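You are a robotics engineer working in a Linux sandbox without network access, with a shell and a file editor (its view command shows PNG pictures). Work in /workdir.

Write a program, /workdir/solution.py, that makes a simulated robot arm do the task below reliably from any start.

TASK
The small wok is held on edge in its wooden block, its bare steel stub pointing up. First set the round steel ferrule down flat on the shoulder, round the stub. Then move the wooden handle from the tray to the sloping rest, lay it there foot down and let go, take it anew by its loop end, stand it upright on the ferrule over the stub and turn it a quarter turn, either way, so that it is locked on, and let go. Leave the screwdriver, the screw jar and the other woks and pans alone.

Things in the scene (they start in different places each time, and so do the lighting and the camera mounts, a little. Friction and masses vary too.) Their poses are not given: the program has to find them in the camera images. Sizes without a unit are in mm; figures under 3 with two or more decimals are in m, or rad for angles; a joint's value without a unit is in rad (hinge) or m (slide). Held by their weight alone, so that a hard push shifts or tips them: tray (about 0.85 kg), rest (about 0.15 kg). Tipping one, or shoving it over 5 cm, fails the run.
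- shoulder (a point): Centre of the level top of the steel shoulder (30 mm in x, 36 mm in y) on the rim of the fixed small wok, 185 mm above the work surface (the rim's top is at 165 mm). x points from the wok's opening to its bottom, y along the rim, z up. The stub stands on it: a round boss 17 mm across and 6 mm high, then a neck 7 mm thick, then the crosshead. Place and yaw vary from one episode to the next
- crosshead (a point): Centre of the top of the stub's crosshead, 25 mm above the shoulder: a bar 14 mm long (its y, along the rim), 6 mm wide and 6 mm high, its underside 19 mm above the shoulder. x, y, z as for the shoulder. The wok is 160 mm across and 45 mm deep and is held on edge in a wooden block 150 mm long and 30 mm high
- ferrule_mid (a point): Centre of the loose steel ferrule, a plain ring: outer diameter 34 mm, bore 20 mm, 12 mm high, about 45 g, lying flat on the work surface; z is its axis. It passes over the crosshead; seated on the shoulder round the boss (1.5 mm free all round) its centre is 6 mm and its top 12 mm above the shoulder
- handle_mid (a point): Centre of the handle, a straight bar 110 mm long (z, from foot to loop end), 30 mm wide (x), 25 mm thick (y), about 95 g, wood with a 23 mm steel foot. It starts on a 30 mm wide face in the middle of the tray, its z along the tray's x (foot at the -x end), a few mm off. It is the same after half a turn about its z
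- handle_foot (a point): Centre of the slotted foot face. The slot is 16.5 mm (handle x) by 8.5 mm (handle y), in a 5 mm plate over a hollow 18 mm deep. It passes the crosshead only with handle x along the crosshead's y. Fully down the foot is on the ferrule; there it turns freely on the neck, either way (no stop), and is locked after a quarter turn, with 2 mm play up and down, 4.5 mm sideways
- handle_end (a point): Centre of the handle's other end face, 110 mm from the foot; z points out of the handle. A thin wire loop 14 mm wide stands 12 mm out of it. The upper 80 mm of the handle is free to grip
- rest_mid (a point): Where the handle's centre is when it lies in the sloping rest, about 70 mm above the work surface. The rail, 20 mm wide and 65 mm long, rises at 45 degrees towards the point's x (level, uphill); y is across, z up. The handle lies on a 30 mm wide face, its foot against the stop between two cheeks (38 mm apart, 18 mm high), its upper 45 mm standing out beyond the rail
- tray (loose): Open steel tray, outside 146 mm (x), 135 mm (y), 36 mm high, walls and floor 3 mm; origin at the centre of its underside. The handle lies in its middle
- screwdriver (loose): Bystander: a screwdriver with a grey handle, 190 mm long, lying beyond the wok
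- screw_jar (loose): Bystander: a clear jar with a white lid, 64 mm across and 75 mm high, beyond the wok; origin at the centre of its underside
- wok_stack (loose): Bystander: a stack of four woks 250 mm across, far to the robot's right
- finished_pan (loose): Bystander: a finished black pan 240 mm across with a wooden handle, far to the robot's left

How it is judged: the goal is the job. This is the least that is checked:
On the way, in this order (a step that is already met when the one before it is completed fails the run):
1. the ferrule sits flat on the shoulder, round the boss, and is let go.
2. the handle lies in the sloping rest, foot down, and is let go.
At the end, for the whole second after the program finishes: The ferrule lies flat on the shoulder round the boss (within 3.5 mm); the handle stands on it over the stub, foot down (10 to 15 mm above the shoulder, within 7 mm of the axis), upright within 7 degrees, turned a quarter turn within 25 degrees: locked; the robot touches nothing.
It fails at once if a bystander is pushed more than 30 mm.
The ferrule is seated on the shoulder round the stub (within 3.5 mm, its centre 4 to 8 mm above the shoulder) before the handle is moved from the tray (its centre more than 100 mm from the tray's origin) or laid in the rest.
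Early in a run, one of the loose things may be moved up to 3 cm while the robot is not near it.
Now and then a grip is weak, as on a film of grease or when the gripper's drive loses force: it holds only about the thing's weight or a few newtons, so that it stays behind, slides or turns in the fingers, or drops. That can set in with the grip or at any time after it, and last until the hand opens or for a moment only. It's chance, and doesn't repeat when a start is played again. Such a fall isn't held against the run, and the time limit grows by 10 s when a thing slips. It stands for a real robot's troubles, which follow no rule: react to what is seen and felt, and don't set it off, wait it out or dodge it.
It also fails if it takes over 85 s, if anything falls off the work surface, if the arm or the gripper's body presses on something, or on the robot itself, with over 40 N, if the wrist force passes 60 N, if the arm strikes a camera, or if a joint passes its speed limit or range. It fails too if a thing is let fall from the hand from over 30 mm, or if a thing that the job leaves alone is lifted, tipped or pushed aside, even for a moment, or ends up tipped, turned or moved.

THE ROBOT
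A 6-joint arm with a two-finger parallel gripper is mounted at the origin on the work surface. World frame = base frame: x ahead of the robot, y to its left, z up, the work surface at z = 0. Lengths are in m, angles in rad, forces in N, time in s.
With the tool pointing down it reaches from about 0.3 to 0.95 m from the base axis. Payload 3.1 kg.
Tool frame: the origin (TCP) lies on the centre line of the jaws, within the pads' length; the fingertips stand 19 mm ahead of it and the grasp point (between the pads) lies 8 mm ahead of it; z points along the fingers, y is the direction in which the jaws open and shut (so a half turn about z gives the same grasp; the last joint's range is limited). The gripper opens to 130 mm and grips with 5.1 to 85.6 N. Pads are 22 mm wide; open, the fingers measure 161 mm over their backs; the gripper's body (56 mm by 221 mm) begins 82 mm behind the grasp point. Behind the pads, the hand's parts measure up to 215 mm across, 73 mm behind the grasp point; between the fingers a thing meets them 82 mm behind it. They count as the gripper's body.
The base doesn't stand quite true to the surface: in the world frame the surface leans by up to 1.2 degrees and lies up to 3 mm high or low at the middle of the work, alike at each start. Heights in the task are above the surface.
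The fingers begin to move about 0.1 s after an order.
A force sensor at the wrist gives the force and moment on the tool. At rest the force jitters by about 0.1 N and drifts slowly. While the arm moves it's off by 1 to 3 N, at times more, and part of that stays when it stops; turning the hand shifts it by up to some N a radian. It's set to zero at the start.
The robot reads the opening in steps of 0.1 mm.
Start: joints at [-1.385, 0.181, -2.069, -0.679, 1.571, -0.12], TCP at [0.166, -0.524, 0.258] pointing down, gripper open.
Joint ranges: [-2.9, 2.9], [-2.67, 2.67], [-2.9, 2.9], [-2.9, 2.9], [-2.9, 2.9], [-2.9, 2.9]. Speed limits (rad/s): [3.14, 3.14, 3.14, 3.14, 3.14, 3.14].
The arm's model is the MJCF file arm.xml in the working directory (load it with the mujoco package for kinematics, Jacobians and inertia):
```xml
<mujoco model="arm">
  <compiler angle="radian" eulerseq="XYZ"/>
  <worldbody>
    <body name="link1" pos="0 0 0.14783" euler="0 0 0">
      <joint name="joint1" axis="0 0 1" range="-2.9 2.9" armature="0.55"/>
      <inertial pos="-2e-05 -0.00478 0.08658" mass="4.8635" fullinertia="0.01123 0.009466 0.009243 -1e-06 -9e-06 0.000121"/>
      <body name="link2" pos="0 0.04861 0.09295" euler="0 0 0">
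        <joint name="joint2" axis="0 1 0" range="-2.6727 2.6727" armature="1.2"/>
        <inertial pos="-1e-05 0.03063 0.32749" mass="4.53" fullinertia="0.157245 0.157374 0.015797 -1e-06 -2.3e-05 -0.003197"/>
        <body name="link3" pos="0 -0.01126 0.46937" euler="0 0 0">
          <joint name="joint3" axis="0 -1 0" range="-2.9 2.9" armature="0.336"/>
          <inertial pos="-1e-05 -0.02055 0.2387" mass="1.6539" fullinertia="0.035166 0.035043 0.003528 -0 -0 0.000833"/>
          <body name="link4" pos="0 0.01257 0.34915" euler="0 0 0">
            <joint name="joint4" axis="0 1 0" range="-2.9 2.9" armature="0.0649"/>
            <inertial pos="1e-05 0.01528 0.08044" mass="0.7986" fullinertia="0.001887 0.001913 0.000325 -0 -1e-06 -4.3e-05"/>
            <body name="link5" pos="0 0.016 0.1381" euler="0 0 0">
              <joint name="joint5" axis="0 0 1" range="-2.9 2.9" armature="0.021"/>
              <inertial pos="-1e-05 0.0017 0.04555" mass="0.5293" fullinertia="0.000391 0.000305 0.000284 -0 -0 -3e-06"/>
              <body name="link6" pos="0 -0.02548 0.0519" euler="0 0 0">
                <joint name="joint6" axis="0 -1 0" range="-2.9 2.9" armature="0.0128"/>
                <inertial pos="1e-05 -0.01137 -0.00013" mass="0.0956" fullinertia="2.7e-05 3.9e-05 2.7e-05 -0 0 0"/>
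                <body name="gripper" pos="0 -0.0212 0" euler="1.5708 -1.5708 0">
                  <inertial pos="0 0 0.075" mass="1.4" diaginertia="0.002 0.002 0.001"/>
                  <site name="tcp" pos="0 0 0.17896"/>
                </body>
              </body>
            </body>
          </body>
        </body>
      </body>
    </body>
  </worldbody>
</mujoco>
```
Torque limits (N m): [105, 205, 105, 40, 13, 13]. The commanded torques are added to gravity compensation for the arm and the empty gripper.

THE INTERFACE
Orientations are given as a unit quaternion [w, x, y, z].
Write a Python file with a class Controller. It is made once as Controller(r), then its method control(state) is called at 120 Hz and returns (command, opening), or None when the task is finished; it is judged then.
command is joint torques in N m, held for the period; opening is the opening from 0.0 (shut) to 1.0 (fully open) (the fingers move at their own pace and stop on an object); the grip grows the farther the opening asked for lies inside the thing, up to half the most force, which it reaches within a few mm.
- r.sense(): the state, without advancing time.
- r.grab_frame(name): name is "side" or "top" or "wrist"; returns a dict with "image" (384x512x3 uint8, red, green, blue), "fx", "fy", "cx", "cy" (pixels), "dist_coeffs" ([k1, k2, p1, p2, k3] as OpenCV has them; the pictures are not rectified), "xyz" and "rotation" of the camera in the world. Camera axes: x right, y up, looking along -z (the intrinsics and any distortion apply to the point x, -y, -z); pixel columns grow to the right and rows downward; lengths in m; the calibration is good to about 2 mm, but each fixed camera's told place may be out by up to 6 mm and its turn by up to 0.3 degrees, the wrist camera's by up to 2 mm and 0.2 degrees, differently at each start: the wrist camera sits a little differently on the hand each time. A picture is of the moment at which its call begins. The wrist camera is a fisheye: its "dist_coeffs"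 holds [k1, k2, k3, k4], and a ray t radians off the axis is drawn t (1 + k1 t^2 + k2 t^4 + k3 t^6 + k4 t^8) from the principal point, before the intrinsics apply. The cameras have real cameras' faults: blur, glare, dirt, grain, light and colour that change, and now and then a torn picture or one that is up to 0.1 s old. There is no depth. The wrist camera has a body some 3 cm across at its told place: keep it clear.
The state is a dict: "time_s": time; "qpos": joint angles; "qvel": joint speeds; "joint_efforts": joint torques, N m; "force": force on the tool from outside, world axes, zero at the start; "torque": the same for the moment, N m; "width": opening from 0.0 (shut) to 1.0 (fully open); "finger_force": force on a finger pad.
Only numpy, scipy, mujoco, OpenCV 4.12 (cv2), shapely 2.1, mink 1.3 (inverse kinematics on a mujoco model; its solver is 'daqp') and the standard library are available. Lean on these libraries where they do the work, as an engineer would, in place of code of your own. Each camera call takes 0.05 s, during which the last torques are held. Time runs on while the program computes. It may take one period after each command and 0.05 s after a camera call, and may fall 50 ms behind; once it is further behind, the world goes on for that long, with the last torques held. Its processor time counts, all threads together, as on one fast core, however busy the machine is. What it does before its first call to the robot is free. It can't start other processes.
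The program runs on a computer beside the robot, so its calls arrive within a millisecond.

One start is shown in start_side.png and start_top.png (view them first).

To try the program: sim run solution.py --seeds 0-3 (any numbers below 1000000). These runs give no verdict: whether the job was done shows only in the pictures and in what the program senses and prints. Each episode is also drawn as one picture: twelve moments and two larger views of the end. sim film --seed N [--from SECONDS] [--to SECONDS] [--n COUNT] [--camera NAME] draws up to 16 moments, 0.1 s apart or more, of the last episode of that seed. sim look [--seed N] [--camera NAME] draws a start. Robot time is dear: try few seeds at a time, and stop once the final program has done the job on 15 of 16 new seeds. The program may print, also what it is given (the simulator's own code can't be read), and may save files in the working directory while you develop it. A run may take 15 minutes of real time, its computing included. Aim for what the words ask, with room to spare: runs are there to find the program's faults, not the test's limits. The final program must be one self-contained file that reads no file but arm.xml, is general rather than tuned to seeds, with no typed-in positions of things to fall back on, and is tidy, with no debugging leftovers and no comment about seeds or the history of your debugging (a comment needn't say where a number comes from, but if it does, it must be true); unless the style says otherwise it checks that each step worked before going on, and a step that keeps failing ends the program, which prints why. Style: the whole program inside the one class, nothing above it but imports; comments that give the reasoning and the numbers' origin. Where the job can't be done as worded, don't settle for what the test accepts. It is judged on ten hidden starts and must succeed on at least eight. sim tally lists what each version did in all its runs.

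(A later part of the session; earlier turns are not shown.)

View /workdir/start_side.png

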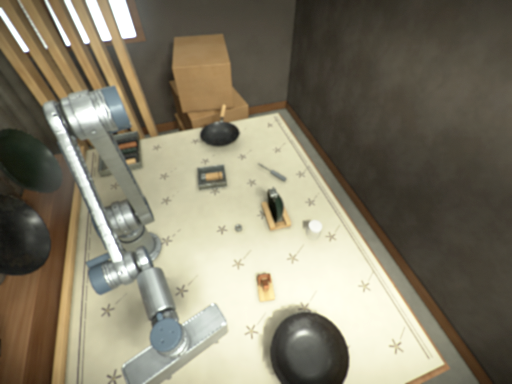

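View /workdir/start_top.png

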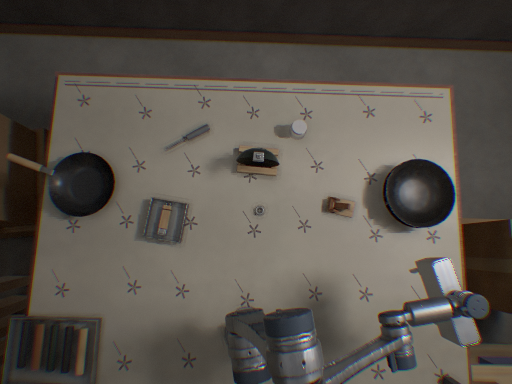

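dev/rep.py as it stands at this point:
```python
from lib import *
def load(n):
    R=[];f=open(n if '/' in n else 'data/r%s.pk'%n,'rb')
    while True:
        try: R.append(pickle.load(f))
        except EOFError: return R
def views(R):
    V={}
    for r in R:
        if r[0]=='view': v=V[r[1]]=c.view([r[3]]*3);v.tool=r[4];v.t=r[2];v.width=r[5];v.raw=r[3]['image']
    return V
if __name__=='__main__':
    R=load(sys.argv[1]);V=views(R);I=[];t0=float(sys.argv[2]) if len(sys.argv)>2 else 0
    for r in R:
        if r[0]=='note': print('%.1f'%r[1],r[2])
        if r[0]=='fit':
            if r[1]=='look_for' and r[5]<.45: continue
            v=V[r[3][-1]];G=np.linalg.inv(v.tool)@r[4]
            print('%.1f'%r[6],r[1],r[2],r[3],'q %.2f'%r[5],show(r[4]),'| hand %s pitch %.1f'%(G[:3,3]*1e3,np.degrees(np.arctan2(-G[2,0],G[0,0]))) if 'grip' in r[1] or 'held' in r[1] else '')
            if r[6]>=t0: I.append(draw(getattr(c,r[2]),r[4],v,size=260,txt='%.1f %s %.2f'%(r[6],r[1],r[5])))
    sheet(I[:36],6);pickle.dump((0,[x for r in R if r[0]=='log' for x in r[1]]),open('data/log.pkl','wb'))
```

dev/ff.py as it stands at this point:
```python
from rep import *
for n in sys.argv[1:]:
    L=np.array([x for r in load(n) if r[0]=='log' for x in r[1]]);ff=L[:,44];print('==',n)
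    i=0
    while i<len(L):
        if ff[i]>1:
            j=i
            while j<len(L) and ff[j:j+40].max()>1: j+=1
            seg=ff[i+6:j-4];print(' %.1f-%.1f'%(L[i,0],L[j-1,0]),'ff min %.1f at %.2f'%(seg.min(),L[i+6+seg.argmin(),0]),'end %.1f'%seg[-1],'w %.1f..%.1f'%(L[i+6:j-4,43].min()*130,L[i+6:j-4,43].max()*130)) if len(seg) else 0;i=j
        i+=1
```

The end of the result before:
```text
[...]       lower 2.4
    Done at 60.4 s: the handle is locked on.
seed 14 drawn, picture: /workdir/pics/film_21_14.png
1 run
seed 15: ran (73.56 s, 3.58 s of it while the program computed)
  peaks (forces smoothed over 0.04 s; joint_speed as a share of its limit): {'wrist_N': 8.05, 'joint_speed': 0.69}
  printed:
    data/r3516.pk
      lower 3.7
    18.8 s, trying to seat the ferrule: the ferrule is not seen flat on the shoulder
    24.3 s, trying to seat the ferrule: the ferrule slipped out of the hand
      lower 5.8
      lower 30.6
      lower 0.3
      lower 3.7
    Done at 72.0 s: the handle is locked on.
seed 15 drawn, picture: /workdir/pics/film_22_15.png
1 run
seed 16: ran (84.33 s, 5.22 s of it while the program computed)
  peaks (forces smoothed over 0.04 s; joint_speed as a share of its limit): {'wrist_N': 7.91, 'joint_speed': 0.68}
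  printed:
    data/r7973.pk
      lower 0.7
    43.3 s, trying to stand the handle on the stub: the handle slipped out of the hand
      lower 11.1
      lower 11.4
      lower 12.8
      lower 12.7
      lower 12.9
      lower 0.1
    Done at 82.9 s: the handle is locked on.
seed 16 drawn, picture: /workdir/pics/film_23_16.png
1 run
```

```bash
cd /workdir; python dev/rep.py 8837 12| sed -n 8,26p|cut -c1-160;  echo; python dev/rep.py 3516 8| head -36|cut -c1-160; cp m.png p.png; python dev/ff.py 3516 7973| grep -v 64.9;  python dev/rep.py 7973 39 | tail -n +28|cut -c1-160
```

View /workdir/p.png

View /workdir/m.png

```text
10.6 check_grip ring [7] q 0.75 [429.6  26.2  27.7] [ 0.   0.4 14.6] | hand [ 0.4  1.9 14.9] pitch -0.4
13.6 look_for ring [9] q 0.68 [569.4  50.3   5. ] [ 0.  0. -0.] 
13.6 look_for ring_on_rim [9] q 0.59 [393.3 -78.2  16.4] [-0.   0.  94.7] 
13.6 look_for ring_on_rim [9] q 0.49 [ 442.1 -162.5   16.7] [ -0.    0.  123.6] 
13.6 look_for ring_on_rim [9] q 0.51 [413.6  26.1  16.4] [  0.   -0.  126.8] 
14.9 look_for ring [10] q 0.87 [569.7  50.3   3.9] [-0.  0. -0.] 
14.9 look_for ring_on_rim [10] q 0.57 [571.1  48.4  17.3] [ -0.    0.  -10.7] 
14.9 look_for ring_on_rim [10] q 0.60 [589.7  22.1  16.2] [ 0.  -0.  13.8] 
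15.9 pick_ferrule ring [10, 11] q 0.77 [569.5  50.3   3.4] [ 0.   0.  14.6] 
17.2 creep pick_ferrule True went 8.5 at [566.4  49.3  19.3]
18.2 check_grip ring [12] q 0.63 [569.   48.6  28.3] [ 0.   2.8 14.6] | hand [-2.7  1.6 17.2] pitch -20.0
19.7 check_grip ring [13] q 0.69 [550.7  -3.5 229.5] [-0.  -6.1 14.5] | hand [-3.4  1.6 17.5] pitch -13.8
22.7 creep lower True went 40.5 at [627.9  18.2 207.4]
22.7 lower [0. 0. 0.] short 2.5
25.1 see_ferrule_seated ring [15] q 0.82 [630.1  16.8 190.7] [-0.  -0.  14.6] 
25.1 see_ferrule_seated ring [14, 15] q 0.69 [630.1  16.7 190.3] [-0.5  0.3 14.6] 
27.8 look_for rest_shape [16] q 0.70 [ 394.  -285.1   72.2] [   0.1   -0.  -137.3] 
28.9 measure_rest rest_shape [16, 17] q 0.70 [ 393.8 -285.    72.5] [   0.3   -0.  -137.4] 
31.0 look_for flat_handle [18] q 0.88 [443.7 300.9   7.2] [ 0.  -0.  12.1] 

3.6 measure_stub wok_shape [1] q 0.93 [621.8  64.5 177.4] [  0.   -0.  -16.7] 
4.5 measure_stub wok_shape [1, 2] q 0.73 [621.8  64.2 178. ] [  0.   -0.  -16.8] 
5.2 measure_stub wok_shape [1, 2, 3] q 0.73 [621.8  64.4 177.2] [ -0.1  -0.1 -17. ] 
6.0 measure_stub wok_shape [1, 2, 3, 4] q 0.67 [621.7  64.7 179.2] [ -0.   -0.1 -16.7] 
7.5 look_for ring [5] q 0.68 [423.6 -77.3   3.5] [-0.  0. -0.] 
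8.2 pick_ferrule ring [5, 6] q 0.72 [423.6 -77.    4.4] [ -0.    0.  -16.7] 
9.7 creep pick_ferrule True went 8.8 at [423.9 -77.1  17.6]
10.8 check_grip ring [7] q 0.71 [423.9 -76.7  29.3] [  0.    0.1 -16.6] | hand [ 0.3 -0.3 14.7] pitch -0.1
13.7 check_grip ring [8] q 0.80 [544.9  87.5 228.2] [ -0.   -0.1 -16.6] | hand [ 0.  -0.5 14.6] pitch -0.0
16.6 creep lower True went 39.3 at [621.7  64.2 203.5]
16.6 lower [0. 0. 0.] short 3.7
18.8 see_ferrule_seated ring [10] q 0.75 [622.8  64.3 189.5] [ -0.   -0.  -16.6] 
18.8 see_ferrule_seated ring [9, 10] q 0.68 [622.7  64.2 191.4] [ -0.2   0.4 -16.7] 
20.6 check_grip ring [11] q 0.76 [622.9  64.6 226.1] [ -0.    0.1 -16.7] | hand [ 0.1 -0.6 16. ] pitch -0.1
21.8 check_grip ring [12] q 0.80 [545.   87.6 229.5] [ -0.   -0.2 -16.6] | hand [-0.  -0.7 16.1] pitch 0.1
23.9 creep lower True went 18.8 at [621.8  64.  227. ]
25.9 see_ferrule_seated ring [14] q 0.76 [621.7  64.7 189.3] [ -0.   -0.  -16.6] 
25.9 see_ferrule_seated ring [13, 14] q 0.70 [621.6  64.7 192.1] [  0.1   1.2 -16.7] 
27.8 check_grip ring [15] q 0.76 [622.   65.1 226.8] [ -0.    0.  -16.7] | hand [ 0.4 -0.6 16. ] pitch 0.0
28.9 check_grip ring [16] q 0.78 [544.9  87.6 229.5] [ -0.   -0.1 -16.6] | hand [ 0.2 -0.6 16.1] pitch 0.1
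31.7 creep lower True went 37.2 at [621.6  64.1 208.5]
31.7 lower [0. 0. 0.] short 5.8
33.6 creep lower True went 3.1 at [623.1  70.2 233.4]
33.6 lower [1.9 6.2 0. ] short 30.6
34.8 check_grip ring [17] q 0.84 [543.   88.1 229.7] [ -0.    0.2 -16.6] | hand [-2.  -0.6 21.6] pitch -0.1
38.0 creep lower True went 42.7 at [623.5  64.1 208.6]
38.0 lower [0. 0. 0.] short 0.3
40.2 see_ferrule_seated ring [19] q 0.73 [623.3  64.7 188.5] [  0.   -0.  -16.6] 
40.2 see_ferrule_seated ring [18, 19] q 0.65 [623.2  64.6 188.7] [  0.   -0.7 -16.7] 
41.7 look_for rest_shape [20] q 0.80 [ 407.6 -259.1   74.2] [   0.1   -0.1 -101.6] 
42.5 measure_rest rest_shape [20, 21] q 0.73 [ 407.3 -258.9   73.6] [   0.2   -0.2 -101.4] 
44.5 look_for flat_handle [22] q 0.91 [439.  284.2   8.3] [ 0.  -0.  -7.9] 
44.5 look_for flat_handle [22] q 0.58 [461.2 281.    7.5] [-0.  -0.  -7.7] 
44.5 look_for flat_handle [22] q 0.56 [424.  286.6  16.8] [  0.   -0.  172.9] 
45.5 pick_handle flat_handle [22, 23] q 0.84 [438.8 284.2   8.9] [ 0.  -0.2 -7.9] 
46.8 creep approach False went 11.1 at [434.1 284.8  21.7]
== 3516
 10.1-16.7 ff min 42.8 at 13.10 end 42.8 w 32.1..32.1
 19.9-22.8 ff min 42.8 at 22.51 end 42.8 w 31.6..31.6
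 23.7-24.0 ff min 0.2 at 23.82 end 1.2 w 0.4..2.6
 27.0-38.1 ff min 42.8 at 29.31 end 42.8 w 31.6..31.6
 47.1-54.5 ff min 42.7 at 49.83 end 42.7 w 29.7..29.7
 60.3-69.3 ff min 42.7 at 62.85 end 42.7 w 29.7..29.7
== 7973
 10.4-16.3 ff min 42.8 at 15.89 end 42.8 w 32.7..32.7
 26.1-33.4 ff min 42.5 at 33.02 end 42.5 w 29.7..29.7
 39.6-42.6 ff min 42.6 at 42.17 end 42.6 w 29.7..29.7
 48.7-56.7 ff min 42.6 at 51.71 end 42.6 w 24.8..24.8
 62.7-79.9 ff min 42.6 at 74.85 end 42.6 w 24.8..24.8
36.0 see_in_rest flat_handle [17, 18] q 0.76 [ 372.5 -270.6   72.6] [  -0.9  -43.8 -108.7] 
39.3 creep approach False went 8.6 at [ 364.1 -294.5   99. ]
40.3 check_grip flat_handle [19] q 0.78 [ 371.4 -272.1  108. ] [   0.4  -43.  -109.5] | hand [ 2.   0.5 34.7] pitch 88.0
44.0 look_for flat_handle [20] q 0.67 [580.6 137.3   8.9] [-0.   0.  68.8] 
44.0 look_for edge_handle [20] q 0.51 [594.7  -9.2  14.1] [  0.    0.  -95.9] 
44.0 look_for edge_handle [20] q 0.64 [584.4 140.3  15.3] [   0.    -0.  -109.4] 
44.0 look_for edge_handle [20] q 0.59 [602.   57.8  13.9] [-0.   0.  83.7] 
45.2 look_for flat_handle [21] q 0.64 [583.6 139.9   5.1] [   0.    -0.  -109.3] 
45.2 look_for edge_handle [21] q 0.46 [587.8 154.5  14.2] [ 0.  -0.  69.9] 
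45.2 look_for edge_handle [21] q 0.68 [582.6 132.6  13.5] [-0.  -0.  69.8] 
47.1 pick_handle edge_handle [21, 22] q 0.76 [582.6 132.6  11.4] [-0.   0.  69.6] 
47.1 pick_handle edge_handle [21, 22] q 0.74 [582.6 132.3  12.9] [-0.3  2.2 69.7] 
48.4 creep approach False went 11.0 at [594.2 163.8  21.7]
49.4 check_grip edge_handle [23] q 0.73 [584.4 133.8  52.3] [-0.1 -5.9 69.6] | hand [-22.3   1.2  26.3] pitch 30.9
53.9 check_grip edge_handle [24] q 0.76 [ 317.  -217.3  106. ] [  -0.1  -43.7 -108.4] | hand [-23.9   1.2  25.8] pitch 29.4
53.9 lay_in_rest rest_shape [24] q 0.63 [ 371.8 -273.9   74.3] [   0.1   -0.2 -109.9] 
56.6 creep lay_in_rest False went 17.2 at [ 369.3 -286.1  102.8]
59.1 see_in_rest edge_handle [25] q 0.55 [ 373.9 -270.7   75.7] [  -1.7  -45.1 -110. ] 
59.1 see_in_rest edge_handle [25, 26] q 0.58 [ 374.2 -270.4   75.2] [  -0.9  -44.3 -110.6] 
59.1 see_in_rest edge_handle [25, 26] q 0.66 [ 375.  -268.6   74.1] [  -0.2  -40.3 -110.1] 
62.4 creep approach False went 8.6 at [ 365.9 -293.3   96.9]
63.6 check_grip edge_handle [27] q 0.81 [ 374.5 -268.1  109.1] [   0.2  -41.2 -110.3] | hand [-2.2  0.8 34.6] pitch 86.3
66.6 check_grip edge_handle [28] q 0.75 [533.4  33.6 282. ] [  63.3  -89.5 -159.6] | hand [-1.9  0.8 34.7] pitch 86.1
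68.8 creep lower True went 19.9 at [613.8  25.3 296.8]
68.8 lower [0. 0. 0.] short 11.1
70.9 creep lower True went 15.8 at [614.6  31.7 297.1]
70.9 lower [0.7 6.5 0. ] short 11.4
72.0 check_grip edge_handle [29] q 0.73 [533.3  33.5 281.8] [  83.4  -89.5 -179.7] | hand [-1.5  0.8 33.1] pitch 86.0
74.1 creep lower True went 18.2 at [613.9  25.6 296.8]
74.1 lower [0. 0. 0.] short 12.8
75.0 creep lower True went 2.6 at [615.1  25.4 296.8]
75.0 lower [ 1.6 -0.2  0. ] short 12.7
75.8 creep lower True went 2.3 at [611.5  25.6 297. ]
75.8 lower [-1.6  0.2  0. ] short 12.9
77.3 creep lower True went 15.3 at [614.1  27.3 284.2]
77.3 lower [0.2 1.6 0. ] short 0.1
79.8 creep lock_handle True went 0.8 at [612.9  26.3 284.2]
82.9 see_on_stub edge_handle [30, 31] q 0.70 [613.8  26.7 251.5] [ 173.1  -89.4 -178.4]
```

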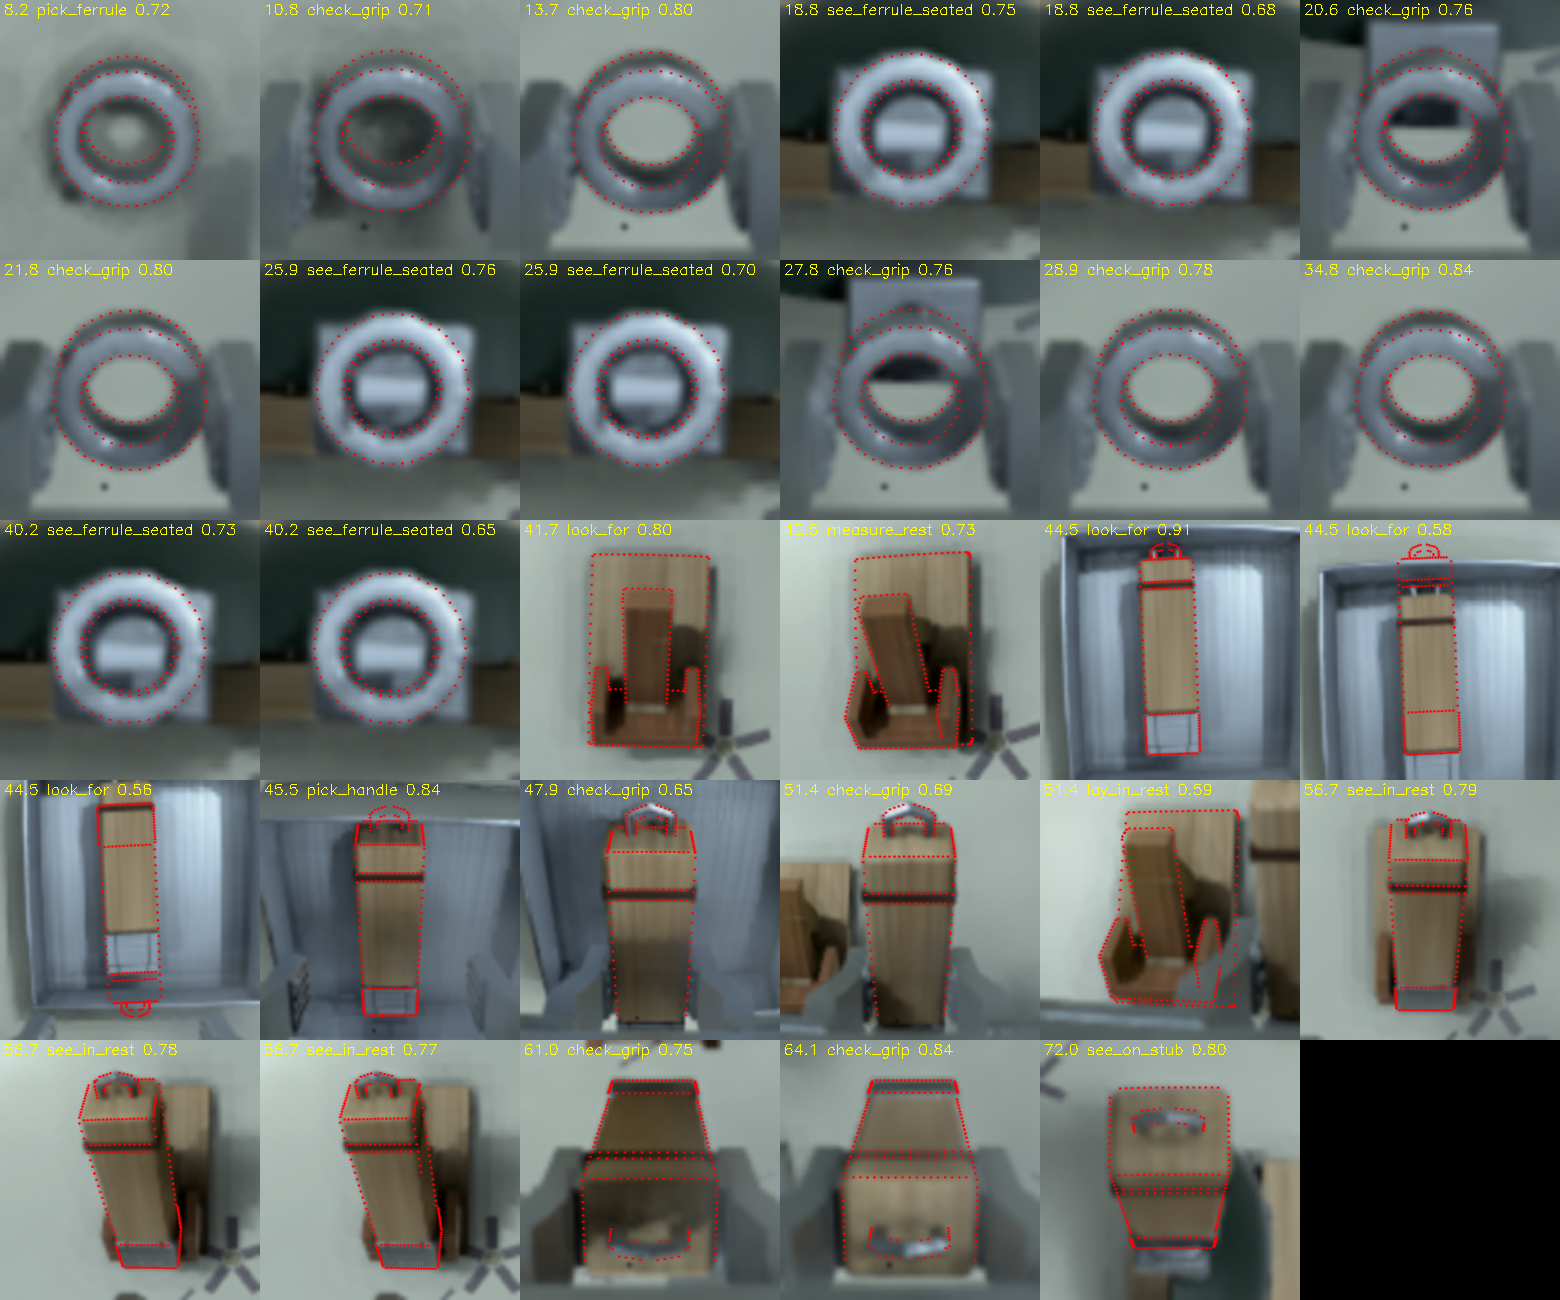

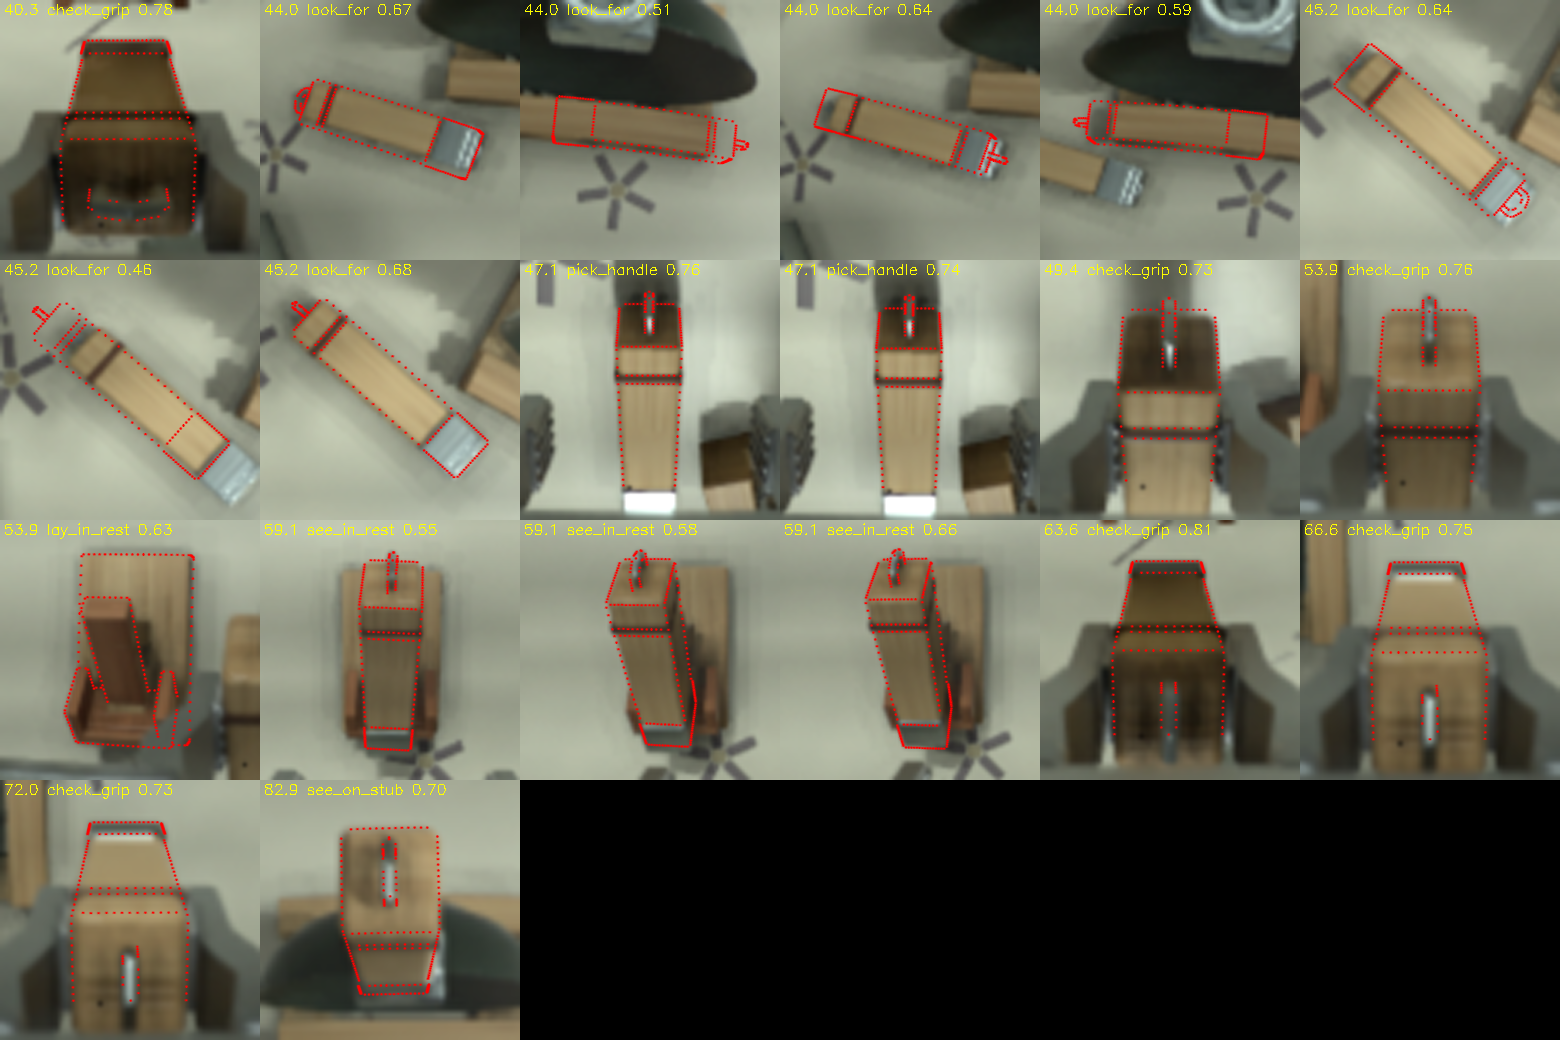

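```bash
cd /workdir; cat > dev/stubtest.py <<'E'
from rep import *
D=[]
for n in '8837 3516 7973 4188 9978 9558 2862 0280 2066 0227 7690 2114 4306 3952 8902 7151'.split():
    R=load(n);V=views([r for r in R if r[0]=='view'][:5]);f=[r for r in R if r[0]=='fit' and r[1]=='measure_stub'][-1];P=f[4]
    ring=[r for r in R if r[0]=='fit' and r[1]=='pick_ferrule'][0][4]
    surf=lambda p:-2.6-13.5*p[1,3]+5*(p[0,3]-.435)
    D.append((P,[V[i] for i in f[3]],surf(P)+185,ring[2,3]*1e3-6-surf(ring)))
print('ring dz',np.array([d[3] for d in D]))
L=np.eye(3)
def model(h,top,cross,r=.7):
    B=[((-15,-18,-h),(15,18,0),L,c.STEEL,top,r),((-3,-7,19),(3,7,25),L,c.STEEL,cross,0)]
    return c.shape(B,step=1.5)
def topface(e):
    M=[[x,y,0,*t,0,0,1,0,0,1,0,1,0] for s in(-1,1) for x,y,t in [(s*(15-e),a,(0,1,0)) for a in np.arange(-16,17,1.7)]+[(a,s*(18-e),(1,0,0)) for a in np.arange(-13,14,1.7)]]
    return c.shape([((-15,-18,-13),(15,18,0),L,c.STEEL,0,0),((-3,-7,19),(3,7,25),L,c.STEEL,2,0)],M,step=1.5)
for name,m in [('h%d top%d cross%d'%(h,t,k),model(h,t,k)) for h,t,k in((13,1,2),(13,2,2),(16,1,2),(16,2,2),(20,2,2),(10,2,2),(13,2,1))]+[('face%g'%e,topface(e)) for e in(0,.3,.6)]:
    E=[];X=[]
    for P,vs,z,dz in D:
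        Q=c.fit(m,P,vs,c.on_surface(),(3,2,1.5,1.5))[0];E.append(Q[2,3]*1e3-z);X.append((Q[:2,3]-P[:2,3])*1e3)
    E=np.array(E);d=E-[d[3] for d in D];print(name,E,'mean %.1f sd %.1f | vs ring %.1f sd %.1f'%(E.mean(),E.std(),d.mean(),d.std()),np.abs(X).max())
sheet([draw(c.wok_shape,D[k][0],v,330) for k in(1,0,5) for v in D[k][1]],4)
E
python dev/stubtest.py
```

View /workdir/m.png

```text
ring dz [-0.4 -0.   1.  -0.1 -0.5 -0.4  1.2  1.5  0.2  1.   0.5 -0.6 -1.6 -4.6 -0.8 -1. ]
h13 top1 cross2 [-1.9 -3.5  0.7  0.6 -0.8 -0.5  0.9  0.   0.6 -1.  -1.3 -0.3 -0.1 -1.6  1.3  0.4] mean -0.4 sd 1.2 | vs ring -0.1 sd 1.6 0.027817691977460868
h13 top2 cross2 [-1.  -3.5  1.1  0.6 -0.5 -0.2  1.5  0.3  1.  -0.8 -1.1 -0.1  0.4 -1.4  1.9  0.6] mean -0.1 sd 1.3 | vs ring 0.2 sd 1.7 0.10377997462363009
h16 top1 cross2 [-0.9 -3.   0.9  0.7 -0.6 -0.3  1.1  0.1  0.8 -0.7 -1.1 -0.1  0.1 -1.5  1.5  0.5] mean -0.2 sd 1.1 | vs ring 0.1 sd 1.5 0.07870260843501065
h16 top2 cross2 [-0.5 -1.5  1.4  0.8 -0.3 -0.   1.7  0.3  1.2 -0.5 -0.8  0.1  0.5 -1.2  2.   0.7] mean 0.2 sd 1.0 | vs ring 0.5 sd 1.4 0.17970503430016216
h20 top2 cross2 [-0.2 -1.1  1.4  0.9 -0.1  0.3  1.8  0.3  1.4 -0.4 -0.8  0.2  0.5 -1.1  2.2  0.9] mean 0.4 sd 1.0 | vs ring 0.7 sd 1.4 0.3157427321427292
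h10 top2 cross2 [-1.3 -4.4  0.8  0.7 -0.5 -0.2  1.5  0.2  0.9 -0.6 -1.2 -0.2  0.3 -1.3  2.   0.5] mean -0.2 sd 1.4 | vs ring 0.1 sd 1.8 0.14977710071238312
h13 top2 cross1 [-1.3 -2.8  0.8  0.6 -0.5 -0.2  1.3  0.3  1.  -0.8 -1.1 -0.2  0.2 -1.4  1.9  0.5] mean -0.1 sd 1.2 | vs ring 0.2 sd 1.6 0.11824107671242964
face0 [-1.2 -4.9  0.5  0.2 -0.8 -0.5  1.3 -0.3  0.7 -1.1 -1.7 -0.4 -0.  -1.7  1.6  0.2] mean -0.5 sd 1.5 | vs ring -0.2 sd 1.8 0.17514296807885632
face0.3 [ 0.2 -0.7  2.   1.3  0.8  0.8  2.2  0.9  2.1  0.1  0.2  0.7  0.7 -0.2  2.7  1.5] mean 1.0 sd 0.9 | vs ring 1.2 sd 1.4 0.23291115051334021
face0.6 [0.9 0.5 2.7 2.4 1.4 1.8 2.1 1.4 2.8 1.  1.6 1.3 1.3 0.6 3.3 2.6] mean 1.7 sd 0.8 | vs ring 2.0 sd 1.4 0.4890486015558526
```

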